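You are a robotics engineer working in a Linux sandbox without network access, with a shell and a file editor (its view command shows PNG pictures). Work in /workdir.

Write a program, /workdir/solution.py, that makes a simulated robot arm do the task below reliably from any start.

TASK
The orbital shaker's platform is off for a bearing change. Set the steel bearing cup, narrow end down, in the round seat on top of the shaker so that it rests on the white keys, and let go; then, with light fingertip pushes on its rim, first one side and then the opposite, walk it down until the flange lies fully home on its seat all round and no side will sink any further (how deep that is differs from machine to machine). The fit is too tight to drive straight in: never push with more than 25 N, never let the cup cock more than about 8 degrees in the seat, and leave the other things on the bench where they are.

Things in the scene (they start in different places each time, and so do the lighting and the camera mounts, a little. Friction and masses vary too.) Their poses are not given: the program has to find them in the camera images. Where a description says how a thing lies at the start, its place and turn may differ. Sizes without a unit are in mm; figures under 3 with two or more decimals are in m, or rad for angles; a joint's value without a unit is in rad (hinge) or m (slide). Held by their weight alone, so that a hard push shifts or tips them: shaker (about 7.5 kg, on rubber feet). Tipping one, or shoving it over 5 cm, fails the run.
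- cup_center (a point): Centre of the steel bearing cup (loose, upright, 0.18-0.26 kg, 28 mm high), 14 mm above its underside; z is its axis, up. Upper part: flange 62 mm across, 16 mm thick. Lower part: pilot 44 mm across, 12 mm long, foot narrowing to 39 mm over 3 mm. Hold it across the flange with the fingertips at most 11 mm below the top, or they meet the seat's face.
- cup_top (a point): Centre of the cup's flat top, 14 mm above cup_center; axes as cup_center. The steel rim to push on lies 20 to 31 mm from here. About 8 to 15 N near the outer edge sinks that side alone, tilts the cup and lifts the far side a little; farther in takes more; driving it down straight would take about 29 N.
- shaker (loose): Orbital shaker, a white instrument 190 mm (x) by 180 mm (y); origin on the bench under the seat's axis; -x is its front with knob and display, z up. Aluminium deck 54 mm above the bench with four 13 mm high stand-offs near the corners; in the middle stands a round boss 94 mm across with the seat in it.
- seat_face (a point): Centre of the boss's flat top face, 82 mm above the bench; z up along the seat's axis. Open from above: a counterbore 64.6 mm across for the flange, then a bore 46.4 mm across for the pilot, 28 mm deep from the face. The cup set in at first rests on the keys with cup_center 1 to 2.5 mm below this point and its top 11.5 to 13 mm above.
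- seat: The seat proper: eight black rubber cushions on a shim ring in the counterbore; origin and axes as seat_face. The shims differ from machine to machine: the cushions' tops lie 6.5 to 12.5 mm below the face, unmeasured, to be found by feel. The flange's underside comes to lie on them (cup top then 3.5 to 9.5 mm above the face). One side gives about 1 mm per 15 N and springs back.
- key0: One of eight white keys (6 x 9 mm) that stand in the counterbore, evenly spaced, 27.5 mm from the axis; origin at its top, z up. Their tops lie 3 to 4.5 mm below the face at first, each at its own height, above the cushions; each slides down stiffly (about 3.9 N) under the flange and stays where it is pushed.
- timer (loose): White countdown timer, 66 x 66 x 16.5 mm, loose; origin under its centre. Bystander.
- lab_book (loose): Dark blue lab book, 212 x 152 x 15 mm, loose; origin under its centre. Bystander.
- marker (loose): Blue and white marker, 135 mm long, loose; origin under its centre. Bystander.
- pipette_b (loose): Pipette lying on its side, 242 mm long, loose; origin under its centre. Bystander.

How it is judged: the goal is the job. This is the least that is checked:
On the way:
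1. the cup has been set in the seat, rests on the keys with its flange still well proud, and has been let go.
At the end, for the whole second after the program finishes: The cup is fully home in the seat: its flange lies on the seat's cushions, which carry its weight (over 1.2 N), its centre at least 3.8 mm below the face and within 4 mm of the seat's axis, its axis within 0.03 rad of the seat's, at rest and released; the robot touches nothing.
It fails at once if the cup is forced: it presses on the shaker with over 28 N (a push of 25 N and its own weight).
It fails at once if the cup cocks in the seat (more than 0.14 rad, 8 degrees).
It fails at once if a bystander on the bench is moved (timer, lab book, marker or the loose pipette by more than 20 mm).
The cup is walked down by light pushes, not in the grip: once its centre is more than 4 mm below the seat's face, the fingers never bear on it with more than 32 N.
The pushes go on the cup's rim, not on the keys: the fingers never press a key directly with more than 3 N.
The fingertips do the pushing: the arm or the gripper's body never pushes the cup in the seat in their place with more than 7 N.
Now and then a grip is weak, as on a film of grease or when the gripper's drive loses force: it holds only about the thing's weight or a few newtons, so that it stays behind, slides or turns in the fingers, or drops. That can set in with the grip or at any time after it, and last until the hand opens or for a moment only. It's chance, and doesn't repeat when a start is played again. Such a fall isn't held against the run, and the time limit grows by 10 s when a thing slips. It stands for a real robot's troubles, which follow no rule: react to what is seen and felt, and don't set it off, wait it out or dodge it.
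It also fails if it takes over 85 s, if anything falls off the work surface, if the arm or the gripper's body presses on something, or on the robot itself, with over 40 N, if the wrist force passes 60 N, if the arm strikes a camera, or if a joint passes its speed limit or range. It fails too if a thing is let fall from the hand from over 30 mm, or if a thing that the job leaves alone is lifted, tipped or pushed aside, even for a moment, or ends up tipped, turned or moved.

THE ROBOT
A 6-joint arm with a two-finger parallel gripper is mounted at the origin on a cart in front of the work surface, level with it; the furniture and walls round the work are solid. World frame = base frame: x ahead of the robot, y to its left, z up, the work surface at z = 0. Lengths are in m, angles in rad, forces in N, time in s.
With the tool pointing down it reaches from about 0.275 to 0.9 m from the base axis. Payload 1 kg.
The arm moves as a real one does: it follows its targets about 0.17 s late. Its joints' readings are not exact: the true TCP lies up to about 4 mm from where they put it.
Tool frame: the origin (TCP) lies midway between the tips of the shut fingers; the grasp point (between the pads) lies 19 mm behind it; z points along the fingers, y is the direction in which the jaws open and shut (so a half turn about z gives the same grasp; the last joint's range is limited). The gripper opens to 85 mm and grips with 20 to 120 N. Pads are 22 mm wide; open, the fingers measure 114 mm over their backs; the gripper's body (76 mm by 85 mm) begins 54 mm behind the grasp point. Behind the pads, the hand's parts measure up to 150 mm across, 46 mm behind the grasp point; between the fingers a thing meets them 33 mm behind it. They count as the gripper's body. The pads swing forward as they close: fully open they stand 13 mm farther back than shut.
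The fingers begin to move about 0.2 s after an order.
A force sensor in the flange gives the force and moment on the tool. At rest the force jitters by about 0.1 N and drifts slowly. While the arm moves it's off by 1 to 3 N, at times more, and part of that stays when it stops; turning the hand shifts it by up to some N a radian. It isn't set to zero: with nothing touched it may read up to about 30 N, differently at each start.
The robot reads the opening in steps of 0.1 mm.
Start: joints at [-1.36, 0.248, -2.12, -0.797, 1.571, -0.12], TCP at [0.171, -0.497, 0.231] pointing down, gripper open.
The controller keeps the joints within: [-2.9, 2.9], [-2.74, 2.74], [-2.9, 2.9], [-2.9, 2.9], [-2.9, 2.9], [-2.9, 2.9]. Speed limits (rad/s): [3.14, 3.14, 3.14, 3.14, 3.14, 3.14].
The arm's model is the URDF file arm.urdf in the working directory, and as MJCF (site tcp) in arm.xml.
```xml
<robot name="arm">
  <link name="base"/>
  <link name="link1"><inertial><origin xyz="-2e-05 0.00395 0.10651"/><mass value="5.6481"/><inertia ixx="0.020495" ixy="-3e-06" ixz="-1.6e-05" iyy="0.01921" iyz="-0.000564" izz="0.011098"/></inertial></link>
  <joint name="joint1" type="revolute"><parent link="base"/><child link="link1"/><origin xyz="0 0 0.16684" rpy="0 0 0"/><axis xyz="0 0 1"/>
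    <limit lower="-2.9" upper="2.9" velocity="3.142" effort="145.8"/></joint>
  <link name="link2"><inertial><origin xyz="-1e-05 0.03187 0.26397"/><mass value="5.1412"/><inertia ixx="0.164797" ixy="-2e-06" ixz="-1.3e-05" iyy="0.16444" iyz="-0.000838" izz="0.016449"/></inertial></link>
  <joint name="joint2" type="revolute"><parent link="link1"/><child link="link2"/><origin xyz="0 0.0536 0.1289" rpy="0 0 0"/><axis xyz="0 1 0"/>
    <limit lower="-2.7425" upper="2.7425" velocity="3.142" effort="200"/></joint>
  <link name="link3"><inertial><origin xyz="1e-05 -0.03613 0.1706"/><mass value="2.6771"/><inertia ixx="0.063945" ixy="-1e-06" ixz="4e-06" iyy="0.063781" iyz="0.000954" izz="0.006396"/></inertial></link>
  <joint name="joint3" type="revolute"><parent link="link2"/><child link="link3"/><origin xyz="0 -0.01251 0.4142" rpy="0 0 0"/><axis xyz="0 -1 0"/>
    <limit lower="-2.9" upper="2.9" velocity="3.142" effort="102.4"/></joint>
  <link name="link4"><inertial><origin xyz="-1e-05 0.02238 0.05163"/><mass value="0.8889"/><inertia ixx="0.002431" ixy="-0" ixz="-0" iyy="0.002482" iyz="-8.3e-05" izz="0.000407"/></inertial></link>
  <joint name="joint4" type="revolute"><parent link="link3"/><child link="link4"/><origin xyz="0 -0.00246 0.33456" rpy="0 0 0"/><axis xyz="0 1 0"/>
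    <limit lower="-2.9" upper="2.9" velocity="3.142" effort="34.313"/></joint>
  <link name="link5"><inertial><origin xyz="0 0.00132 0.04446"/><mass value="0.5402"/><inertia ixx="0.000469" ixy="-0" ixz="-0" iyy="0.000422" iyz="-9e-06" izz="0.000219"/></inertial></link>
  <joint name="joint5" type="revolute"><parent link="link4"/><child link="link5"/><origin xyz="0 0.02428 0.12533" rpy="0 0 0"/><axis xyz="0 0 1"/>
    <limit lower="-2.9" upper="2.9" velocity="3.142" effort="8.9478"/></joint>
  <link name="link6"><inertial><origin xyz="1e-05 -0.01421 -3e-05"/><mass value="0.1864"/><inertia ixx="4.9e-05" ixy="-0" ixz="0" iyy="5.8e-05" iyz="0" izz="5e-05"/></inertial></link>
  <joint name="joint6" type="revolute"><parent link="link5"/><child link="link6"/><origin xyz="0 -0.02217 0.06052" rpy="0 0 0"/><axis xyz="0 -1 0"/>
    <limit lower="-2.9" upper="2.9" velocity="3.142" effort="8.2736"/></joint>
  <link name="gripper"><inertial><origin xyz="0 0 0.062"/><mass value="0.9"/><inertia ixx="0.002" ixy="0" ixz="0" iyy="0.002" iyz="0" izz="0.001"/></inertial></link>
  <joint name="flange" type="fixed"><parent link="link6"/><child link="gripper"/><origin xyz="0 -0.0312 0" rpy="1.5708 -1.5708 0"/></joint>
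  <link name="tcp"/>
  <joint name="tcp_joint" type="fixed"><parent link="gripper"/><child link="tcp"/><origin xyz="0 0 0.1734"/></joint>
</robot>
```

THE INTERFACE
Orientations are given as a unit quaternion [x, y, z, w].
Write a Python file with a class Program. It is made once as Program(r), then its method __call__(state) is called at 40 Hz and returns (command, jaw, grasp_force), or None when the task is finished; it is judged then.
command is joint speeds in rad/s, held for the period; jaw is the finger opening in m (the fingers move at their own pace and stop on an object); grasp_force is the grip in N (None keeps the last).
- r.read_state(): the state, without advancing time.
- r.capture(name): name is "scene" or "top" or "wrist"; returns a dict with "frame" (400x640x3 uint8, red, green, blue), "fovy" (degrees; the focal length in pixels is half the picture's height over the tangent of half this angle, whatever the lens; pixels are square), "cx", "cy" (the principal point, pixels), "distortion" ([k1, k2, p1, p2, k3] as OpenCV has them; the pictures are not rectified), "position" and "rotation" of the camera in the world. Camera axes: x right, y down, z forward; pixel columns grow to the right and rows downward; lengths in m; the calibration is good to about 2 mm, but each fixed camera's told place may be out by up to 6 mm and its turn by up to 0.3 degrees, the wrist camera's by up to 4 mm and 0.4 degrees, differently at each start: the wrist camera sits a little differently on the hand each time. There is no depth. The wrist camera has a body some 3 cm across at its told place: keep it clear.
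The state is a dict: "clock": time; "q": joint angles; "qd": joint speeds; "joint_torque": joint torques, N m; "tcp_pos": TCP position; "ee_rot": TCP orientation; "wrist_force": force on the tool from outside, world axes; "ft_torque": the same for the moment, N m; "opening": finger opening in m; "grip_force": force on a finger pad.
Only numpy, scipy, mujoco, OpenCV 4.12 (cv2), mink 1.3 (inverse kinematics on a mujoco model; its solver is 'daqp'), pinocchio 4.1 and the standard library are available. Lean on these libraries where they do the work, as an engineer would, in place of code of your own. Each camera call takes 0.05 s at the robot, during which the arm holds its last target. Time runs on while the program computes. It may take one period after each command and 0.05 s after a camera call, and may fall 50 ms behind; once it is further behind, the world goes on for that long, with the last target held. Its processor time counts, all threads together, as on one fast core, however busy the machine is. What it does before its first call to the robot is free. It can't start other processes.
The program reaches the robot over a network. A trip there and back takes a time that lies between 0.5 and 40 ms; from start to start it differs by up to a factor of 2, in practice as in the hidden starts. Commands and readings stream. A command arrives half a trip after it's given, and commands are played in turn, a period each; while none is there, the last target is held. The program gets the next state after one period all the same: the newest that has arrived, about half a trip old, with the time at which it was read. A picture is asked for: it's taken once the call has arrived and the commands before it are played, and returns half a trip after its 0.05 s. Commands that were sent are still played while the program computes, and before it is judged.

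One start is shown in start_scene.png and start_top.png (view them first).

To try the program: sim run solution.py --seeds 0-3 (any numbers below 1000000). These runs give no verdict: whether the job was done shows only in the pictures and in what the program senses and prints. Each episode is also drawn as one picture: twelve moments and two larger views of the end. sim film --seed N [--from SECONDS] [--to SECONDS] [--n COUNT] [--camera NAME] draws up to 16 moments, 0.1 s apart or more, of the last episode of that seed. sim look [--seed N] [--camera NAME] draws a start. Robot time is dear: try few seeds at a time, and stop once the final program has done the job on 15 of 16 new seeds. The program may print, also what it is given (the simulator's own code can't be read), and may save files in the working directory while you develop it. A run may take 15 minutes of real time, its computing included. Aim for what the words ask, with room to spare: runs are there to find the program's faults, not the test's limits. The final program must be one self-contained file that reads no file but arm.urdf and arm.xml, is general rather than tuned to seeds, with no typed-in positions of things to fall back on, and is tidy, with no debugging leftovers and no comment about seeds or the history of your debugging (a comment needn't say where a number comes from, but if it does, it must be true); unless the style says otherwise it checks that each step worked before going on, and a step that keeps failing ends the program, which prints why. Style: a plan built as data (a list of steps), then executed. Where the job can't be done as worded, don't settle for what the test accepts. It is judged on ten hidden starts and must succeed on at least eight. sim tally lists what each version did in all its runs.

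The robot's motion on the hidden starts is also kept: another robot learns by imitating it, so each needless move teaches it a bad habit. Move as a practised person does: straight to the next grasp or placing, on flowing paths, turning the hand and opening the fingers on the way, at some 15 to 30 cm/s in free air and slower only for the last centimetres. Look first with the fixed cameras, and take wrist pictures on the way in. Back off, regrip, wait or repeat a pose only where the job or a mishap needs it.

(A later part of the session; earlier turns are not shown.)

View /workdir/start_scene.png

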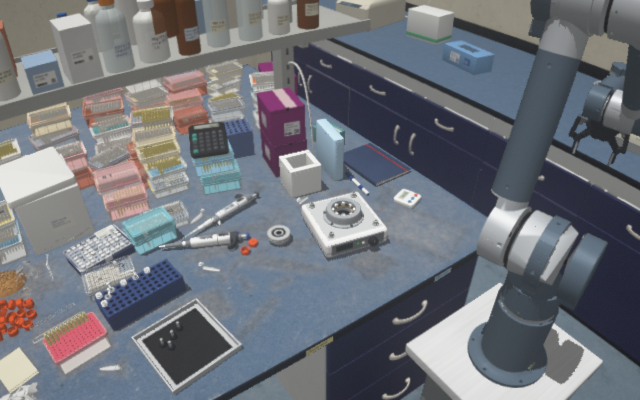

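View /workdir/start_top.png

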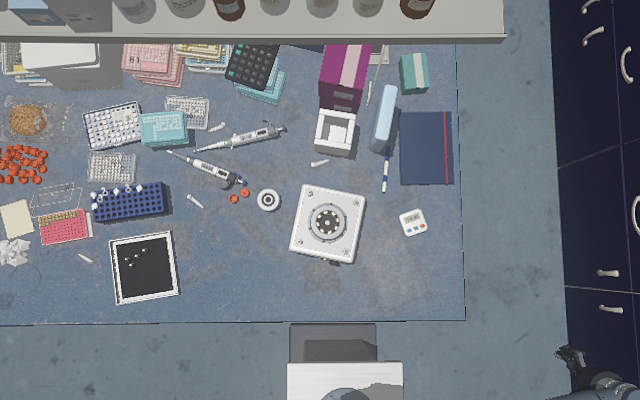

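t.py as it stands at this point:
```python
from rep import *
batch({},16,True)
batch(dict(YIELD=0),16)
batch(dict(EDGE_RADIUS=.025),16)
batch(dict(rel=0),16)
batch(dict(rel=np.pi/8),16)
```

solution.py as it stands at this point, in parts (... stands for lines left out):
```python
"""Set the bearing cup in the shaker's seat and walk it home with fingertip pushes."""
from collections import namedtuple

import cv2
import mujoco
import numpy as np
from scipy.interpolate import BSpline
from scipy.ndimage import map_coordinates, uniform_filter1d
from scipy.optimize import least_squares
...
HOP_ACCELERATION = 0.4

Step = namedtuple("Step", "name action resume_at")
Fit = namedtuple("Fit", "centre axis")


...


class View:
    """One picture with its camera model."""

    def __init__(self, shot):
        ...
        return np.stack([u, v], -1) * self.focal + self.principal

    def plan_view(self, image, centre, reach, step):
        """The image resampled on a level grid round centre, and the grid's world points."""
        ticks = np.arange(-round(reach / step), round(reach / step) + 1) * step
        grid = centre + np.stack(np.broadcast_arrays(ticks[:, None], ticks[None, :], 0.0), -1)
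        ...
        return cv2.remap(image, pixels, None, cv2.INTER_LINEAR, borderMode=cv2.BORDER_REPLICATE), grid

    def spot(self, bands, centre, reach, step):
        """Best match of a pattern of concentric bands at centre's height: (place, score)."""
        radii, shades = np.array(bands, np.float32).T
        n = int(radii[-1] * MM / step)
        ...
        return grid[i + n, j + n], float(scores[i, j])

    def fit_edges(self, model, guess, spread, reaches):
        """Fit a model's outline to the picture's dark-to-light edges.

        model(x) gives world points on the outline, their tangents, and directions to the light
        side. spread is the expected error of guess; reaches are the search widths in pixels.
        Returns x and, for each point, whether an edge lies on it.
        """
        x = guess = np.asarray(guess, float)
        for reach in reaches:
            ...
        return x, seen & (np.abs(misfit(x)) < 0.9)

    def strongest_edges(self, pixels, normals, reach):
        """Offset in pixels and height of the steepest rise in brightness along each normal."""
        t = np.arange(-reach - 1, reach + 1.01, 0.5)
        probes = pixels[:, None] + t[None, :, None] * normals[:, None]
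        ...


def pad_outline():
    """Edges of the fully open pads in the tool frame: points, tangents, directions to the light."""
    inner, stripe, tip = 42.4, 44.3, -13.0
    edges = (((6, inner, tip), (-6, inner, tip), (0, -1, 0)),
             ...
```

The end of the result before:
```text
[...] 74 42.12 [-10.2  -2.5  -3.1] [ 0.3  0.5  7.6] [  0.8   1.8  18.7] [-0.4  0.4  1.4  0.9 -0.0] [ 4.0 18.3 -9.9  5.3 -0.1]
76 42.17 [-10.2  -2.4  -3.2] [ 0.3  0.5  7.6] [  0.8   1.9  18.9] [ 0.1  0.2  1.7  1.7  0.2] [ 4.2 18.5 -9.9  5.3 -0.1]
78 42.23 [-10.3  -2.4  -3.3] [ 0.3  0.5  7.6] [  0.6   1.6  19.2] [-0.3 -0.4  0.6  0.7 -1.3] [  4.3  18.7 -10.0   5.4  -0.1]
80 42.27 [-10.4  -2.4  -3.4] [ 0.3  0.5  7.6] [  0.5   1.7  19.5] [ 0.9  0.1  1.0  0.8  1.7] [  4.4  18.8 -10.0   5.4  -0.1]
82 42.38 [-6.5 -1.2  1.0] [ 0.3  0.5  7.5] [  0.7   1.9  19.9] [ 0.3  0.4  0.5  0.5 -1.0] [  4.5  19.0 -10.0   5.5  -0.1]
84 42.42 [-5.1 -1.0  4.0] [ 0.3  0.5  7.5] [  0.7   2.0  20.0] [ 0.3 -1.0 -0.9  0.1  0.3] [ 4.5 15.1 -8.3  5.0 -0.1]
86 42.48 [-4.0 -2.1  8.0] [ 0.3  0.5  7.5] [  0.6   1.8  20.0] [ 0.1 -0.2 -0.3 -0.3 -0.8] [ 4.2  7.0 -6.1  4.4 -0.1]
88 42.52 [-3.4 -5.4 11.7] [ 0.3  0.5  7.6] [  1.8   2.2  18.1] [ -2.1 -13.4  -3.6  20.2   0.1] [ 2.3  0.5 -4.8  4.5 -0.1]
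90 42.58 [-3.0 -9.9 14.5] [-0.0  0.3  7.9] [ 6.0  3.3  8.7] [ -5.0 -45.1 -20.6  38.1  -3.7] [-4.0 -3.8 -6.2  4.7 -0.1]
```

```bash
cd /workdir; cat > solution.py <<'E'
"""Set the bearing cup in the shaker's seat and walk it home with fingertip pushes.

The top camera finds cup and seat roughly. The wrist camera, calibrated against the fingertips,
refines both on the way in. The cup is then pushed down in pairs of opposite pushes, each pair
square to the last and only one stride deeper, which bounds the tilt, until all four sides
merely spring.
"""
from collections import Counter, namedtuple

import cv2
import mujoco
import numpy as np
from scipy.interpolate import BSpline
from scipy.ndimage import map_coordinates, uniform_filter1d
from scipy.optimize import least_squares
from scipy.spatial.transform import Rotation

cv2.setNumThreads(1)

# The plan: each name is a method of Program. A step that meets a fault is followed by the
# fault's remedy: some extra steps, then the plan from the named step (None: the same step).
PLAN = ["calibrate", "survey", "reach", "grip", "carry", "set_down", "let_go",
        "shut_fingers", "walk_down", "withdraw"]
REMEDIES = {
    "bad picture": ([], None),
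    "cup astray": (["put_back", "find_cup"], "reach"),
    "cup shifted": (["level_cup"], "carry"),
    "seat missed": (["look_at_seat"], "carry"),
    "not home": ([], "walk_down"),
}
MAX_REMEDIES = 3

MM = 1e-3
DT = 0.025
UP = np.array([0.0, 0.0, 1.0])

# The robot
START_JOINTS = np.array([-1.36, 0.248, -2.12, -0.797, 1.571, -0.12])
JOINT_LIMIT = np.array([2.9, 2.74, 2.9, 2.9, 2.9, 2.9]) - 0.03
JOINT_SPEED = 2.5
JOINT_GIVE = np.array([0.9, 0.58, 1.5, 4.0, 6.0, 0.0]) * 1e-3   # rad per N m of outside load
SERVO_LEAD = 0.08           # s that the targets run ahead, against the arm's lag
SERVO_LAG = 0.09            # s of lag that remain
TIP_HALF_SIZE = (11 * MM, 7 * MM)               # of the shut fingertips, along tool x and y

# Free motion
TRAVEL_SPEED = 0.28
CLOSE_IN_SPEED = 0.05
ACCELERATION = 0.7
TURN_SPEED = 2.3
LEAN_SPEED = 0.6
BUMP_FORCE = 12.0

# The parts. The cup's place is always that of the centre of its top.
CUP_HEIGHT = 28 * MM
CUP_RADIUS = 31 * MM
FACE_HEIGHT = 82 * MM
FIRST_REST = 12.5 * MM      # cup top above the face when it lies on the untouched keys
HUNG_UP = 15.3 * MM         # any higher, and the flange has not entered the counterbore

# Their looks from above. Bands: (outer radius in mm, brightness).
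# Rings: (radius, depth below the top, +1 if it is lighter outside, else -1).
BEARING_BANDS = ((8, 0), (12.7, 1), (18.3, 0), (22, 1))
CUP_BANDS = BEARING_BANDS + ((31, 1), (33, 0.5))
SEAT_BANDS = ((7, 0.9), (23, 0), (32.3, 0.5), (44, 0.85))
DECK_BANDS = SEAT_BANDS + ((54, 0.8), (62, 1))
CUP_RINGS = ((18.3 * MM, 0, 1), (12.7 * MM, 0, -1))
SEAT_RINGS = ((32.35 * MM, 0, 1), (6.35 * MM, 24 * MM, -1))

# Carrying
OPEN_JAW = 77 * MM
GRIP_FORCE = 60.0
GRIP_DEPTH = 8.5 * MM       # fingertips below the cup's top
CARRY_HEIGHT = FACE_HEIGHT + CUP_HEIGHT + 22 * MM
SEAT_VIEW_DISTANCE = 72 * MM                    # this far short of the seat, the cup hides none of it
SET_FORCE = 5.0

# Pushing
RIM_RADIUS = 21 * MM        # where the fingertips' inner edge bears
HOP_ACCELERATION = 0.4
LANDING_SPEED = 10 * MM
PRESS_SPEED = 14 * MM
FORCE_GAIN = 1.0 * MM       # target speed per N still missing
SIDE_YIELD = 0.4 * MM       # sideways speed per N of sideways load
TOUCH_FORCE = 3.0
PUSH_FORCE = 19.5
FIRST_STRIDE = 0.8 * MM
STRIDE = 1.4 * MM
SPRING_TRAVEL = 1.0 * MM    # a side that is home gives less than this under a full push
MAX_PAIRS = 14

Pose = namedtuple("Pose", "centre axis")
Stroke = namedtuple("Stroke", "resisted touch bottom")


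class Fault(Exception):
    """A step's check has failed. kind names the remedy; without one the program ends."""

    def __init__(self, kind, why):
        super().__init__(why)
        self.kind = kind


def unit(v):
    return v / np.linalg.norm(v, axis=-1, keepdims=True)


def flat(v):
    return at_height(v, 0.0)


def at_height(point, z):
    return np.array([point[0], point[1], z])


def heading(yaw):
    return np.array([np.cos(yaw), np.sin(yaw), 0.0])


def bearing(v):
    return np.arctan2(v[1], v[0])


def tilt_of(axis):
    """The rotation vector that takes the vertical to axis."""
    turn = np.cross(UP, axis)
    return turn / np.sinc(np.arcsin(min(1.0, np.linalg.norm(turn))) / np.pi)


def hand_rotation(yaw, lean=(0, 0, 0)):
    """The hand pointing down with its camera towards yaw, then leant by a rotation vector."""
    return (Rotation.from_rotvec(lean) * Rotation.from_euler("xz", [np.pi, yaw])).as_matrix()


def tip_setback(opening):
    """How far the fingertips stand behind the TCP, taking the pads to swing on a link."""
    link, offset = 57.5 * MM, 5.5 * MM
    return np.sqrt(link**2 - offset**2) - np.sqrt(link**2 - (opening / 2 - offset) ** 2)


def pad_outline():
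    """Edges of the fully open pads in the tool frame: points, tangents, directions to the light."""
    inner, stripe, tip = 42.4, 44.3, -13.0
    edges = (((6, inner, tip), (-6, inner, tip), (0, -1, 0)),
             ((-11, inner, -20), (-11, inner, -42), (0, -1, 0)),
             ((11, stripe, -17), (11, stripe, -46), (0, 1, 0)))
    rows = [np.array([point * MM, unit(np.subtract(end, start)), light]) * [1, side, 1]
            for side in (-1, 1) for start, end, light in edges for point in np.linspace(start, end, 14)]
    return np.array(rows).transpose(1, 0, 2)


def timed_path(controls, min_time, end_speed=0.0, slow_zone=0.0, acceleration=ACCELERATION):
    """One point per period along the B-spline of the control points, starting from rest."""
    degree = min(3, len(controls) - 1)
    knots = np.r_[[0] * degree, np.linspace(0, 1, len(controls) - degree + 1), [1] * degree]
    curve = BSpline(knots, np.array(controls), degree)(np.linspace(0, 1, 300))
    arc = np.r_[0, np.cumsum(np.linalg.norm(np.diff(curve, axis=0), axis=1) + 1e-9)]
    s = np.linspace(0, arc[-1], 300)
    points = np.stack([np.interp(s, arc, c) for c in curve.T], 1)
    bend = np.linalg.norm(np.gradient(np.gradient(points, s, axis=0), s, axis=0), axis=1)
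    cap = np.minimum(np.where(s > s[-1] - slow_zone, CLOSE_IN_SPEED, TRAVEL_SPEED),
                     np.sqrt(1.5 * acceleration / (bend + 1e-6)))
    cap[0], cap[-1] = 0.0, end_speed
    speed = np.sqrt((cap**2 + 2 * acceleration * np.abs(s[:, None] - s)).min(1))
    t = np.r_[0, np.cumsum(2 * np.diff(s) / (speed[1:] + speed[:-1]))]
    t *= max(1.0, min_time / t[-1])
    ticks = np.arange(-1, np.ceil(t[-1] / DT) + 5) * DT
    done = np.interp(ticks, t, s) + end_speed * np.maximum(ticks - t[-1], 0)
    done = uniform_filter1d(done, 5, mode="nearest")
    done = done[:np.searchsorted(done, s[-1] - 1e-7) + 1]
    return np.stack([np.interp(done, s, c) for c in points.T], 1)


class View:
    """One picture with its camera model."""

    def __init__(self, shot):
        self.rgb = shot["frame"]
        self.gray = cv2.cvtColor(self.rgb, cv2.COLOR_RGB2GRAY).astype(np.float32)
        self.focal = self.gray.shape[0] / 2 / np.tan(np.radians(shot["fovy"]) / 2)
        self.principal = np.array([shot["cx"], shot["cy"]])
        self.distortion = shot["distortion"]
        self.pos = np.array(shot["position"], float)
        self.rot = Rotation.from_quat(shot["rotation"]).as_matrix()

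    def project(self, points):
        local = (points - self.pos) @ self.rot
        x, y = local[..., 0] / local[..., 2], local[..., 1] / local[..., 2]
        k1, k2, p1, p2, k3 = self.distortion
        r2 = x * x + y * y
        gain = 1 + r2 * (k1 + r2 * (k2 + r2 * k3))
        u = x * gain + 2 * p1 * x * y + p2 * (r2 + 2 * x * x)
        v = y * gain + 2 * p2 * x * y + p1 * (r2 + 2 * y * y)
        return np.stack([u, v], -1) * self.focal + self.principal

    def plan_view(self, image, centre, reach, step):
        """The image resampled on a level grid round centre, and the grid's world points."""
        ticks = np.arange(-round(reach / step), round(reach / step) + 1) * step
        grid = centre + np.stack(np.broadcast_arrays(ticks[:, None], ticks[None, :], 0.0), -1)
        pixels = self.project(grid).astype(np.float32)
        return cv2.remap(image, pixels, None, cv2.INTER_LINEAR, borderMode=cv2.BORDER_REPLICATE), grid

    def spot(self, bands, centre, reach, step):
        """Best match of a pattern of concentric bands at centre's height: (place, score)."""
        radii, shades = np.array(bands, np.float32).T
        n = int(radii[-1] * MM / step)
        ticks = np.arange(-n, n + 1) * step / MM
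        band = np.searchsorted(radii, np.hypot(ticks[:, None], ticks[None, :]))
        template = cv2.GaussianBlur(shades[np.minimum(band, len(radii) - 1)], (0, 0), 0.8)
        image, grid = self.plan_view(self.gray, centre, reach + n * step, step)
        scores = cv2.matchTemplate(image, template, cv2.TM_CCOEFF_NORMED)
        i, j = np.unravel_index(scores.argmax(), scores.shape)
        return grid[i + n, j + n], float(scores[i, j])

    def strongest_edges(self, pixels, normals, reach):
        """Offset in pixels and height of the steepest rise in brightness along each normal."""
        t = np.arange(-reach - 1, reach + 1.01, 0.5)
        probes = pixels[:, None] + t[None, :, None] * normals[:, None]
        line = map_coordinates(self.gray, [probes[..., 1], probes[..., 0]], order=1, mode="nearest")
        rise = (line[:, 4:] - line[:, :-4] + line[:, 3:-1] - line[:, 1:-3]) / 2
        rows, k = np.arange(len(rise)), np.clip(rise.argmax(1), 1, rise.shape[1] - 2)
        before, peak, after = rise[rows, k - 1], rise[rows, k], rise[rows, k + 1]
        fraction = 0.5 * (before - after) / np.minimum(before - 2 * peak + after, -1e-6)
        return t[2:-2][k] + 0.5 * np.clip(fraction, -1, 1), peak

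    def fit_edges(self, model, guess, spread, reaches):
        """Fit a model's outline to the picture's dark-to-light edges.

        model(x) gives world points on the outline, their tangents, and directions to the light
        side. spread is the expected error of guess; reaches are the search widths in pixels.
        Returns x and, for each point, whether an edge lies on it.
        """
        x = guess
        for reach in reaches:
            points, tangents, to_light = model(x)
            pixels = self.project(points)
            along = self.project(points + 0.1 * MM * tangents) - pixels
            across = self.project(points + 0.1 * MM * to_light) - pixels
            normals = unit(along[:, ::-1] * [1, -1])
            normals *= np.sign((across * normals).sum(1))[:, None]
            offsets, strength = self.strongest_edges(pixels, normals, reach)
            edges, seen = pixels + offsets[:, None] * normals, strength > 12

            def misfit(y):
                return ((self.project(model(y)[0]) - edges) * normals).sum(1)

            x = least_squares(lambda y: np.r_[misfit(y) * seen, 0.5 * (y - guess) / spread], x,
                              x_scale=spread, loss="cauchy", f_scale=reach / 4, max_nfev=8).x
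        return x, seen & (np.abs(misfit(x)) < 0.9)

    def fit_rings(self, rings, centre, height_spread, tilt_spread, share):
        """Pose of a round part near centre, or None unless that share of each ring is seen."""
        angles = np.linspace(0, 2 * np.pi, 60, endpoint=False)
        radius, depth, polarity = np.repeat(np.array(rings), len(angles), 0).T[:, :, None]
        outward = np.tile(np.c_[np.cos(angles), np.sin(angles), 0 * angles], (len(rings), 1))
        local, tangents = radius * outward - depth * UP, np.cross(UP, outward)

        def turn(x):
            return cv2.Rodrigues(flat(x[3:]))[0]

        def model(x):
            return x[:3] + local @ turn(x).T, tangents, polarity * outward

        spread = np.array([5 * MM, 5 * MM, height_spread, tilt_spread, tilt_spread])
        x, found = self.fit_edges(model, np.r_[centre, 0, 0], spread, (7, 3.5, 2))
        if found.reshape(len(rings), -1).mean(1).min() < share:
            return None
        return Pose(x[:3], turn(x)[:, 2])

    def cup_near(self, place, reach, upright=False):
        """The cup's pose if it lies within reach of place, at about that height."""
        place, _ = self.spot(BEARING_BANDS, place, reach, 1 * MM)
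        height_spread, tilt_spread = (3 * MM, 0.002) if upright else (8 * MM, 0.2)
        return self.fit_rings(CUP_RINGS, place, height_spread, tilt_spread, 0.6)

    def seat_near(self, place):
        """The centre of the seat's face, whose height is taken from place."""
        found, _ = self.spot(SEAT_BANDS, place, 25 * MM, 1 * MM)
        pose = self.fit_rings(SEAT_RINGS, found, 0.1 * MM, 0.001, 0.4)
        return None if pose is None else at_height(pose.centre, place[2])

    def cup_candidates(self, bands, centre, reach, step):
        """(place, score) of the best match at each height a fallen cup may have, best first."""
        heights = np.linspace(CUP_HEIGHT, FACE_HEIGHT + FIRST_REST, 4)
        return sorted((self.spot(bands, at_height(centre, z), reach, step) for z in heights),
                      key=lambda match: -match[1])


class Clutter:
    """Where things stand on the bench, as the top camera saw it."""

    STEP = 2.5 * MM

    def __init__(self, view, cup, seat):
        image, grid = view.plan_view(view.rgb, at_height(seat, CUP_HEIGHT), 0.55, self.STEP)
        self.origin = grid[0, 0, :2]
        to_cup = np.linalg.norm((grid - cup)[..., :2], axis=-1)
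        colour = np.log(cv2.blur(image, (3, 3)).astype(np.float32) + 10)
        change = colour - np.median(colour[(to_cup > 40 * MM) & (to_cup < 75 * MM)], axis=0)
        brighter, bluer = change.mean(-1), change[..., 2] - change[..., 0]
        taken = ((brighter > 0.3) | (np.abs(bluer) > 0.5)) & (to_cup > CUP_RADIUS + 7 * MM)
        self.room = cv2.distanceTransform((~taken).astype(np.uint8), cv2.DIST_L2, 3) * self.STEP

    def clear_yaw(self, cup, wanted):
        """The yaw nearest to the wanted one that leaves the open fingers room beside the cup."""
        fingers = np.array([(x, side * y, 0) for x in (-14, 0, 14) for y in (44, 52, 60)
                            for side in (-1, 1)]) * MM

        def merit(yaw):
            cells = ((cup + fingers @ hand_rotation(yaw).T)[:, :2] - self.origin) / self.STEP
            room = map_coordinates(self.room, cells.T, order=1, mode="nearest")
            return min(room.min(), 12 * MM) + 0.3 * np.minimum(room, 12 * MM).mean() - 5 * MM * abs(yaw - wanted)

        return max(wanted + np.radians(np.arange(-90, 91, 10)), key=merit)


class Arm:
    """Turns the wanted hand pose (pos, yaw, lean) and downward load into joint speeds."""

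    def __init__(self):
        self.model = mujoco.MjModel.from_xml_path("arm.xml")
        self.data = mujoco.MjData(self.model)
        self.q = self.braced = self.target = START_JOINTS
        self.pos, rot = self.forward(self.q)
        self.yaw = bearing(rot[:, 0])
        self.lean, self.leant = np.zeros(3), np.zeros(3)
        self.load = 0.0
        self.give = 0.0                             # vertical compliance at the TCP, m per N
        self.last, self.pace = np.r_[self.pos, self.yaw], np.zeros(4)

    def forward(self, q):
        self.data.qpos[:] = q
        mujoco.mj_kinematics(self.model, self.data)
        mujoco.mj_comPos(self.model, self.data)
        return self.data.site_xpos[0].copy(), self.data.site_xmat[0].reshape(3, 3).copy()

    def command(self):
        now = np.r_[self.pos, self.yaw]
        self.last, self.pace = now, now - self.last
        self.leant = self.leant + np.clip(0.25 * (self.lean - self.leant), -LEAN_SPEED * DT, LEAN_SPEED * DT)
        goal, jacobian = hand_rotation(self.yaw, self.leant), np.zeros((6, 6))
        for _ in range(2):
            pos, rot = self.forward(self.q)
            mujoco.mj_jacSite(self.model, self.data, jacobian[:3], jacobian[3:], 0)
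            error = np.r_[self.pos - pos, Rotation.from_matrix(goal @ rot.T).as_rotvec()]
            self.q = self.q + np.linalg.solve(jacobian, error)

        # Each joint is wound up by what it will give under the load, so the push stays vertical.
        self.give = JOINT_GIVE @ jacobian[2] ** 2
        braced = self.q - JOINT_GIVE * jacobian[2] * self.load
        target = np.clip(braced + SERVO_LEAD * (braced - self.braced) / DT, -JOINT_LIMIT, JOINT_LIMIT)
        speeds = (target - self.target) / DT
        speeds /= max(1.0, np.abs(speeds).max() / JOINT_SPEED)
        self.braced, self.target = braced, self.target + speeds * DT
        return speeds


class Program:
    def __init__(self, r):
        self.arm = Arm()
        self.robot = r
        self.state = None
        self.forces = []
        self.jaw = 85 * MM
        self.mount = None           # the hand's pose in the wrist camera's told frame
        self.camera_error = None    # the wrist camera's true place in that frame
        self.clutter = None
        self.cup = None             # Pose in the world, where it last lay
        self.held = None            # Pose in the tool frame, while it is in the fingers
        self.seat = None
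        self.seat_seen = False      # by the wrist camera
        self.script = self.execute()

    def __call__(self, state):
        self.state = state
        self.forces.append(np.array(state["wrist_force"]))
        try:
            next(self.script)
        except StopIteration:
            return None
        return self.arm.command(), self.jaw, GRIP_FORCE

    def execute(self):
        """Run the plan. A step yields once a period and may return the step to go on with."""
        todo, faults = list(PLAN), Counter()
        while todo:
            name = todo.pop(0)
            try:
                skip_to = yield from getattr(self, name)() or ()
                if skip_to:
                    todo = PLAN[PLAN.index(skip_to):]
            except Fault as fault:
                yield from self.halt()
                faults[fault.kind] += 1
                if fault.kind not in REMEDIES or faults[fault.kind] > MAX_REMEDIES:
                    print(f"Giving up at '{name}': {fault}.")
                    return
                print(f"At '{name}': {fault}; trying again.")
                extra, resume_at = REMEDIES[fault.kind]
                todo = extra + (PLAN[PLAN.index(resume_at):] if resume_at else [name] + todo)
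        print("The cup is home.")

    # Senses

    @property
    def tcp(self):
        return np.array(self.state["tcp_pos"])

    def force(self, periods):
        return np.mean(self.forces[-periods:], axis=0)

    def wrist_view(self):
        """A wrist picture with the camera's true place, and the hand's pose at its moment."""
        view = View(self.robot.capture("wrist"))
        view.tcp, view.hand = view.pos + view.rot @ self.mount[0], view.rot @ self.mount[1]
        view.pos = view.pos + view.rot @ self.camera_error
        return view

    def fingers_on_cup(self):
        return abs(self.state["opening"] - 2 * CUP_RADIUS) < 7 * MM

    def see_held_cup(self, view):
        """Update the cup's pose in the hand; returns how far its top or foot has moved there."""
        cup = view.cup_near(view.tcp + view.hand @ self.held.centre, 14 * MM)
        if cup is None:
            raise Fault("cup astray", "the cup is not seen between the fingers")
        was, self.held = self.held, Pose((cup.centre - view.tcp) @ view.hand, cup.axis @ view.hand)
        turned = np.linalg.norm(self.held.axis - was.axis)
        if np.linalg.norm(self.held.axis[:2]) > 0.35 or self.held.centre[2] > 3 * MM:
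            raise Fault("cup astray", "the cup has slipped too far in the fingers")
        return np.linalg.norm(self.held.centre - was.centre) + turned * CUP_HEIGHT

    def is_seated(self, cup):
        offset = cup.centre - self.seat
        return (self.seat_seen and np.linalg.norm(offset[:2]) < 2.6 * MM and offset[2] < HUNG_UP + 1 * MM
                and np.linalg.norm(cup.axis[:2]) < 0.05)

    # Geometry

    def yaw_to_seat(self):
        """The yaw that puts the camera on the seat's side of the cup, within the last joint's range."""
        radial = bearing(self.seat)
        turn = (bearing(self.seat - self.cup.centre) - radial + np.pi) % (2 * np.pi) - np.pi
        return radial + np.clip(turn, -2.4, 2.4)

    def grasp_yaw(self):
        """Jaws across the level diameter of a tilted cup, else clear of the things beside it."""
        if np.linalg.norm(flat(self.cup.centre - self.seat)) < CUP_RADIUS:
            yaw = self.arm.yaw
        else:
            yaw = self.yaw_to_seat()
        if np.linalg.norm(self.cup.axis[:2]) > 0.12:
            yaw += (bearing(self.cup.axis) - yaw + np.pi / 2) % np.pi - np.pi / 2
        elif self.cup.centre[2] < CUP_HEIGHT + 10 * MM:
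            yaw = self.clutter.clear_yaw(self.cup.centre, yaw)
        wrist = yaw - bearing(self.cup.centre)
        return yaw - np.pi * np.sign(wrist) if abs(wrist) > 2.7 else yaw

    def grasp_point(self):
        return self.cup.centre - (GRIP_DEPTH + tip_setback(2 * CUP_RADIUS)) * self.cup.axis

    def tcp_for_cup_at(self, place, yaw):
        return place - hand_rotation(yaw, self.arm.lean) @ self.held.centre

    def rim_spot(self, side, z):
        """Where the TCP stands for a push on one of the four sides."""
        out = heading(self.arm.yaw + side * np.pi / 2)
        return at_height(self.seat, z) + out * (RIM_RADIUS + TIP_HALF_SIZE[side % 2])

    # Motions

    def wait(self, seconds, until=lambda: False):
        for _ in range(round(seconds / DT)):
            if until():
                return True
            yield
        return False

    def halt(self):
        arm, pace = self.arm, self.arm.pace
        for share in np.linspace(1, 0, int(np.linalg.norm(pace[:3]) / DT**2 / 1.5) + 3)[1:]:
            arm.pos, arm.yaw, arm.load = arm.pos + share * pace[:3], arm.yaw + share * pace[3], share * arm.load
            yield

    def glide(self, controls, yaw=None, turn_by=0.8, watch=None, **timing):
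        """Follow a smooth path, finishing the turn to yaw within the share turn_by of its time.

        watch(way left) is called each period and may return a better place for the path's end.
        """
        arm = self.arm
        start_yaw, turn = arm.yaw, 0.0 if yaw is None else yaw - arm.yaw
        path = timed_path([arm.pos, *controls], 1.5 * abs(turn) / TURN_SPEED / turn_by, **timing)
        wanted, eased, shift = np.zeros((3, 3))
        for i, point in enumerate(path):
            if i > 16 and self.force(2)[2] - self.forces[-8][2] > BUMP_FORCE:
                arm.pos, arm.pace = self.tcp, np.zeros(4)
                raise Fault("cup astray", "the hand has bumped into something")
            better = watch(path[-1] - point) if watch else None
            if better is not None:
                wanted = better - path[-1]
            eased = eased + 0.3 * (wanted - eased)
            shift = shift + 0.3 * (eased - shift)
            u = min(1.0, (i + 1) / (turn_by * len(path)))
            arm.pos, arm.yaw = point + shift, start_yaw + turn * u * u * (3 - 2 * u)
            arm.load = max(0.0, arm.load - 2.0)
            yield

    def press(self, limit, floor, stride=np.inf):
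        """Move down until the load reaches limit, or the TCP floor or stride below first touch."""
        arm = self.arm
        zero, touch, z, aim = self.force(8), None, self.tcp[2], arm.pos[2]
        for _ in range(round(6 / DT)):
            load = self.force(2) - zero
            sinking, z = (z - self.tcp[2]) / DT, self.tcp[2]
            ahead = z - SERVO_LAG * sinking
            if touch is None and load[2] > TOUCH_FORCE:
                touch, floor = z, max(floor, z - stride)
            spare = limit - np.linalg.norm(load)
            if ahead < floor or (spare < 0 and touch is not None):
                return Stroke(ahead >= floor, touch, ahead)
            if touch is None:
                aim -= LANDING_SPEED * DT
            else:
                aim -= min(PRESS_SPEED, FORCE_GAIN * (spare + 2.5), 6 * (ahead - floor) + 4 * MM) * DT
                arm.load += 0.4 * (max(0.0, ahead - aim) / arm.give - arm.load)
                arm.pos = arm.pos + SIDE_YIELD * DT * flat(load)
            arm.pos = at_height(arm.pos, aim + arm.give * arm.load)
            yield
        raise Fault(None, "a push comes to no end")

    def push(self, side, top, floor, stride):
        """Hop to one side of the rim, which is about at height top, and press it."""
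        spot = self.rim_spot(side, top)
        clear = max(top + 8 * MM, self.arm.pos[2])
        yield from self.glide([at_height(self.arm.pos, clear), at_height(spot, clear + 2 * MM),
                               spot + 7 * MM * UP, spot + 2 * MM * UP],
                              end_speed=LANDING_SPEED, acceleration=HOP_ACCELERATION)
        return (yield from self.press(PUSH_FORCE, floor, stride))

    def open_fingers(self):
        self.jaw, self.held, self.arm.load = OPEN_JAW, None, 0.0
        if not (yield from self.wait(2.0, lambda: self.state["opening"] > OPEN_JAW - 7 * MM)):
            raise Fault(None, "the fingers do not open")

    # Steps of the plan

    def calibrate(self):
        """Find the wrist camera's true place on the hand from the open pads' outline."""
        view = View(self.robot.capture("wrist"))
        tcp, hand = self.tcp, Rotation.from_quat(self.state["ee_rot"]).as_matrix()
        points, tangents, to_light = pad_outline() @ hand.T
        error, found = view.fit_edges(lambda x: (tcp + points - x, tangents, to_light),
                                      np.zeros(3), np.full(3, 4 * MM), (12, 5, 2.5))
        if found.mean() < 0.5:
            raise Fault("bad picture", "the wrist camera does not see the fingertips")
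        self.mount = view.rot.T @ (tcp - view.pos), view.rot.T @ hand
        self.camera_error = view.rot.T @ error

    def survey(self):
        view = View(self.robot.capture("top"))
        cup, cup_score = view.spot(CUP_BANDS, at_height(view.pos, CUP_HEIGHT), 0.48, 2.5 * MM)
        self.seat, seat_score = view.spot(DECK_BANDS, at_height(view.pos, FACE_HEIGHT), 0.4, 2.5 * MM)
        if min(cup_score, seat_score) < 0.5:
            raise Fault("bad picture", "the top camera does not see both cup and seat")
        self.cup = Pose(cup, UP)
        self.clutter = Clutter(view, cup, self.seat)

    def reach(self):
        """Bring the open fingers round the flange, correcting the aim from wrist pictures."""
        arm, (cup, axis) = self.arm, self.cup
        upright = abs(cup[2] - CUP_HEIGHT) < 5 * MM and axis[2] > 0.998
        looks, sightings = [0.13, 0.065], []

        def watch(left):
            if looks and np.linalg.norm(left) < looks[0]:
                looks.pop(0)
                seen = self.wrist_view().cup_near(self.cup.centre, 25 * MM, upright)
                if seen:
                    self.cup = seen
                    sightings.append(seen)
                    return self.grasp_point()
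                if not looks and not sightings:
                    raise Fault("cup astray", "the cup is not where it was seen")
            return None

        self.jaw, arm.lean = OPEN_JAW, np.zeros(3) if upright else tilt_of(axis)
        controls = [cup + 0.08 * axis, cup + 0.05 * axis, self.grasp_point()]
        if np.linalg.norm(flat(cup - arm.pos)) > 0.04:
            controls[0] = at_height(cup, max(cup[2] + 0.09, CARRY_HEIGHT + 0.02))
            midway = (arm.pos + 2 * controls[0]) / 3
            midway[:2] *= max(1.0, 0.42 / np.linalg.norm(midway[:2]))      # swing clear of the base
            controls.insert(0, at_height(midway, max(midway[2], controls[0][2])))
        yield from self.glide(controls, self.grasp_yaw(), 0.7, watch, slow_zone=12 * MM)
        if upright and not self.seat_seen:
            self.seat[2] = FACE_HEIGHT + self.cup.centre[2] - CUP_HEIGHT    # in the arm's own readings

    def grip(self):
        self.jaw, openings = 0.0, []

        def closed():
            openings.append(self.state["opening"])
            stopped = len(openings) > 16 and openings[-5] - openings[-1] < 0.3 * MM
            return stopped or self.state["grip_force"] > 0.6 * GRIP_FORCE

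        yield from self.wait(2.0, closed)
        if not self.fingers_on_cup():
            raise Fault("cup astray", "the fingers have not closed on the flange")
        hand = hand_rotation(self.arm.yaw, self.arm.leant)
        self.held = Pose((self.cup.centre - self.arm.pos) @ hand, -UP)
        self.arm.lean = np.zeros(3)

    def carry(self):
        """Lift the cup over to the seat, sighting the seat and checking the hold on the way."""
        arm = self.arm
        far = np.linalg.norm(flat(self.seat - arm.pos)) > 0.1
        yaw = self.yaw_to_seat() if far else arm.yaw
        looks = [10 * MM] if self.seat_seen else [SEAT_VIEW_DISTANCE, 10 * MM]
        last_look = -np.inf

        def goal():
            return self.tcp_for_cup_at(self.seat + (FIRST_REST + 7 * MM) * UP, yaw)

        def watch(left):
            nonlocal last_look
            if not self.fingers_on_cup():
                raise Fault("cup astray", "the cup has slipped out of the fingers")
            due = looks and np.linalg.norm(left[:2]) < looks[0]
            slack = self.state["grip_force"] < 0.3 * GRIP_FORCE and self.state["clock"] > last_look + 0.4
            if not (due or slack):
                return None
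            view, last_look = self.wrist_view(), self.state["clock"]
            moved = self.see_held_cup(view)
            if due:
                looks.pop(0)
                if not self.seat_seen:
                    self.sight_seat(view)
            askew = np.linalg.norm((hand_rotation(yaw, arm.lean) @ self.held.axis)[:2])
            if askew > 0.04 or (not looks and moved > 4 * MM):
                raise Fault("cup shifted", "the cup has shifted in the fingers")
            return goal()

        end = goal()
        z = max(end[2] + CARRY_HEIGHT - FACE_HEIGHT - FIRST_REST - 7 * MM, arm.pos[2])
        lift = [at_height(arm.pos, max(z - 0.02, arm.pos[2])), at_height(arm.pos, z + 0.01)]
        controls = (lift if z > arm.pos[2] + 0.015 else []) + [at_height(end, z + 0.01), at_height(end, z), end]
        yield from self.glide(controls, yaw, 0.45, watch, end_speed=LANDING_SPEED, slow_zone=10 * MM)

    def sight_seat(self, view):
        seat = view.seat_near(self.seat)
        if seat is None:
            raise Fault("seat missed", "the wrist camera does not see the seat")
        self.seat, self.seat_seen = seat, True

    def set_down(self):
        floor = self.tcp_for_cup_at(self.seat + (FIRST_REST - 4 * MM) * UP, self.arm.yaw)[2]
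        yield from self.press(SET_FORCE, floor)
        self.arm.pos, self.arm.load = at_height(self.arm.pos, self.tcp[2]), 0.0
        if self.tcp[2] - floor > HUNG_UP - FIRST_REST + 4 * MM:
            yield
            view = self.wrist_view()
            self.see_held_cup(view)
            if (view.tcp + view.hand @ self.held.centre - self.seat)[2] > HUNG_UP:
                raise Fault("seat missed", "the cup does not enter the seat")

    def let_go(self):
        self.cup = Pose(self.seat + FIRST_REST * UP, UP)
        yield from self.open_fingers()
        cup = self.wrist_view().cup_near(self.cup.centre, 10 * MM)
        if cup is None or not self.is_seated(cup):
            raise Fault("cup astray", "the cup does not rest in the seat")
        self.cup = cup

    def shut_fingers(self):
        """Rise towards the first side, shutting the fingers as soon as they are above the cup."""
        top, self.arm.lean = self.cup.centre[2], np.zeros(3)

        def watch(_):
            if self.tcp[2] > top - 4 * MM:
                self.jaw = 0.0

        clear = max(top + 16 * MM, self.arm.pos[2])
        yield from self.glide([at_height(self.arm.pos, clear), self.rim_spot(0, top + 20 * MM),
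                               self.rim_spot(0, top + 12 * MM)], watch=watch, acceleration=0.25)
        self.jaw = 0.0
        if not (yield from self.wait(2.0, lambda: self.state["opening"] < 25 * MM)):
            raise Fault(None, "the fingers do not shut")

    def walk_down(self):
        """Push opposite sides, a stride deeper with each pair, until four in a row only spring."""
        top = self.cup.centre[2]
        floor, stride = top - 4 * MM, FIRST_STRIDE
        bottoms, firm = np.full(4, np.inf), 0
        for pair in range(MAX_PAIRS):
            sides = [pair % 2, pair % 2 + 2]
            for side in sides:
                stroke = yield from self.push(side, top, floor, stride)
                if stride < np.inf:
                    if stroke.touch is None:
                        raise Fault("cup astray", "the fingertips do not meet the cup")
                    floor, stride = stroke.touch - stride, np.inf
                springs = stroke.resisted and (stroke.touch - stroke.bottom < SPRING_TRAVEL
                                               or bottoms[side] - stroke.bottom < 0.2 * MM)
                firm = firm + 1 if springs else 0
                bottoms[side] = stroke.bottom
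                if firm == 4:
                    return
            level = bottoms[sides].max()
            top, floor = level + 1 * MM, level - STRIDE
        raise Fault(None, "the cup does not come to rest on the cushions")

    def withdraw(self):
        """Rise to where the camera has a free view of the cup, and check that it lies home."""
        arm, top = self.arm, at_height(self.seat, self.tcp[2])
        yield from self.glide([arm.pos + 0.03 * UP, top + 0.045 * UP - 0.015 * heading(arm.yaw)])
        yield from self.wait(0.15)
        cup = self.wrist_view().cup_near(top, 6 * MM)
        if cup and (np.linalg.norm(cup.axis[:2]) > 0.035 or cup.centre[2] > self.cup.centre[2] - 1 * MM):
            self.cup = Pose(at_height(cup.centre, self.cup.centre[2]), cup.axis)
            raise Fault("not home", "the cup does not lie level and low")

    # Steps of the remedies

    def put_back(self):
        """Empty the hand. A cup that is still held goes back to where it was picked up."""
        arm = self.arm
        if self.held and self.fingers_on_cup():
            arm.lean = np.zeros(3)
            down = self.grasp_point()
            z = max(arm.pos[2], CARRY_HEIGHT) if np.linalg.norm(flat(down - arm.pos)) > 0.02 else arm.pos[2]

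            def watch(_):
                if not self.fingers_on_cup():
                    raise Fault("cup astray", "the cup has slipped out of the fingers")

            if np.linalg.norm(down - arm.pos) > 25 * MM:
                yield from self.glide([at_height(arm.pos, z), at_height(down, z), at_height(down, z),
                                       down + 22 * MM * UP], watch=watch, end_speed=LANDING_SPEED)
            yield from self.press(SET_FORCE, down[2] - 2 * MM)
            arm.pos = at_height(arm.pos, self.tcp[2])
        yield from self.open_fingers()

    def find_cup(self):
        """Look for the cup from here, then from higher up, then with the top camera."""
        arm = self.arm
        arm.lean = np.zeros(3)
        for attempt in range(3):
            if attempt == 1:
                yield from self.glide([at_height(arm.pos, 0.17), at_height(arm.pos - 0.03 * heading(arm.yaw), 0.22)])
            if attempt == 2:
                yield from self.look_from_above()
            view = self.wrist_view()
            for place, _ in view.cup_candidates(BEARING_BANDS, view.tcp, 0.13 + 0.06 * attempt, 2 * MM):
                cup = view.cup_near(place, 6 * MM)
                if cup and cup.axis[2] > 0.8:
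                    yield from self.wait(0.1)
                    again = self.wrist_view().cup_near(cup.centre, 6 * MM)
                    if again and np.linalg.norm(again.centre - cup.centre) < 3 * MM:
                        self.cup = again
                        return "shut_fingers" if self.is_seated(again) else None
        raise Fault(None, "the cup is not found lying top up")

    def look_from_above(self):
        """Swing the arm out of the top camera's way, then go over to what it shows."""
        arm = self.arm
        aside = at_height(0.42 * heading(bearing(self.seat) - 1.2), 0.23)
        yield from self.glide([aside], bearing(aside))
        yield from self.wait(0.2)
        view = View(self.robot.capture("top"))
        place, score = view.cup_candidates(CUP_BANDS, view.pos, 0.48, 2.5 * MM)[0]
        if score < 0.5 or not 0.28 < np.linalg.norm(place[:2]) < 0.8:
            raise Fault(None, "the cup is not found lying top up within reach")
        yield from self.glide([(arm.pos + at_height(1.3 * place, 0.23)) / 2, at_height(place, 0.18)], bearing(place))

    def level_cup(self):
        """Lean the hand so that the cup, turned in the fingers, hangs level."""
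        arm = self.arm
        arm.lean = -tilt_of(hand_rotation(arm.yaw) @ self.held.axis)
        yield from self.wait(1.0, lambda: np.linalg.norm(arm.lean - arm.leant) < 0.01)

    def look_at_seat(self):
        """Hold the cup short of the seat and sight the seat afresh."""
        arm = self.arm
        short = at_height(self.seat - SEAT_VIEW_DISTANCE * heading(arm.yaw), CARRY_HEIGHT)
        stand = self.tcp_for_cup_at(short, arm.yaw)
        yield from self.glide([at_height(arm.pos, stand[2]), at_height(arm.pos, stand[2]), stand])
        yield from self.wait(0.2)
        view = self.wrist_view()
        self.see_held_cup(view)
        self.sight_seat(view)
E
cat > t.py <<'E'
import pickle,glob,time
from solution import *
np.set_printoptions(precision=3,suppress=True)
d=pickle.load(open(sorted(glob.glob('d/cap*'))[0],'rb'));out=[]
for i in list(range(1,7))+list(range(8,26)):
    sh=dict(d['top']);sh['frame']=cv2.imread(f'pics/look_{i}.png')[...,::-1].copy();v=View(sh);t=time.process_time()
    c,cs=v.spot(CUP_BANDS,at_height(v.pos,CUP_HEIGHT),.48,.0025);e,es=v.spot(DECK_BANDS,at_height(v.pos,FACE_HEIGHT),.4,.0025)
    C=Clutter(v,c,e);w=bearing(e-c);y=C.clear_yaw(c,w);t=time.process_time()-t
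    v.gray=v.gray.copy()
    for p,r in((c,14),(e,8)):cv2.circle(v.gray,tuple(v.project(p).astype(int)),r,120 if r==14 else 200,-1)
    print(i,c,round(cs,2),round(v.spot(CUP_BANDS,at_height(v.pos,CUP_HEIGHT),.48,.0025)[1],2),e,round(es,2),round(v.spot(DECK_BANDS,at_height(v.pos,FACE_HEIGHT),.4,.0025)[1],2),round(y-w,2),round(t,3))
    im,g=v.plan_view(v.rgb,c,.12,.001);room=map_coordinates(C.room,((g[...,:2]-C.origin)/C.STEP).transpose(2,0,1),order=1);im=im[...,::-1].copy();im[room<.001,1]//=2
    for s in(-1,1):
        P=np.array([(-11,38*s,0),(11,38*s,0),(11,53*s,0),(-11,53*s,0)])@hand_rotation(y).T+120;cv2.polylines(im,[P[:,1::-1].astype(np.int32)],True,(0,255,0))
    out.append(im[::-1,::-1])
cv2.imwrite('m.png',np.vstack([np.hstack(out[i:i+6]) for i in range(0,24,6)]))
E
python t.py
```

View /workdir/m.png

```text
1 [0.58  0.219 0.028] 0.88 0.54 [0.452 0.004 0.082] 0.87 0.7 0.0 0.096
2 [ 0.44  -0.156  0.028] 0.86 0.54 [0.512 0.199 0.082] 0.79 0.63 0.0 0.108
3 [0.36  0.332 0.028] 0.82 0.54 [0.427 0.054 0.082] 0.81 0.67 0.0 0.067
4 [0.497 0.277 0.028] 0.85 0.54 [ 0.495 -0.001  0.082] 0.87 0.75 0.0 0.081
5 [ 0.525 -0.136  0.028] 0.81 0.54 [0.547 0.009 0.082] 0.83 0.69 0.0 0.075
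6 [ 0.505 -0.181  0.028] 0.81 0.53 [0.54  0.129 0.082] 0.84 0.72 0.0 0.086
8 [0.432 0.414 0.028] 0.86 0.55 [0.49  0.092 0.082] 0.85 0.69 0.0 0.08
9 [ 0.575 -0.111  0.028] 0.86 0.55 [0.52  0.189 0.082] 0.84 0.56 0.0 0.083
10 [ 0.505 -0.098  0.028] 0.82 0.54 [0.487 0.122 0.082] 0.83 0.65 0.0 0.079
11 [0.44  0.344 0.028] 0.89 0.55 [ 0.495 -0.026  0.082] 0.83 0.74 0.0 0.078
12 [ 0.325 -0.196  0.028] 0.87 0.54 [0.4   0.142 0.082] 0.83 0.63 0.0 0.085
13 [0.57  0.309 0.028] 0.86 0.55 [0.597 0.134 0.082] 0.83 0.68 0.0 0.081
14 [0.6   0.237 0.028] 0.84 0.55 [ 0.542 -0.026  0.082] 0.81 0.71 0.0 0.073
15 [ 0.387 -0.133  0.028] 0.84 0.55 [0.44  0.134 0.082] 0.84 0.71 0.0 0.075
16 [ 0.42  -0.216  0.028] 0.87 0.55 [0.497 0.039 0.082] 0.83 0.76 0.0 0.081
17 [0.447 0.222 0.028] 0.85 0.54 [0.512 0.037 0.082] 0.86 0.73 0.0 0.076
18 [ 0.437 -0.308  0.028] 0.87 0.55 [ 0.465 -0.033  0.082] 0.85 0.54 0.0 0.073
19 [ 0.485 -0.211  0.028] 0.85 0.54 [0.547 0.034 0.082] 0.86 0.73 0.0 0.077
20 [ 0.447 -0.088  0.028] 0.86 0.54 [0.57  0.104 0.082] 0.85 0.72 0.0 0.08
21 [ 0.42  -0.141  0.028] 0.81 0.54 [0.447 0.029 0.082] 0.78 0.66 0.0 0.088
22 [ 0.482 -0.181  0.028] 0.85 0.54 [0.545 0.082 0.082] 0.83 0.71 0.0 0.074
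23 [ 0.527 -0.176  0.028] 0.86 0.54 [0.425 0.067 0.082] 0.87 0.58 0.0 0.071
24 [0.512 0.389 0.028] 0.83 0.54 [0.56  0.017 0.082] 0.83 0.7 0.0 0.068
25 [0.377 0.309 0.028] 0.85 0.54 [ 0.467 -0.038  0.082] 0.84 0.77 0.0 0.062
```

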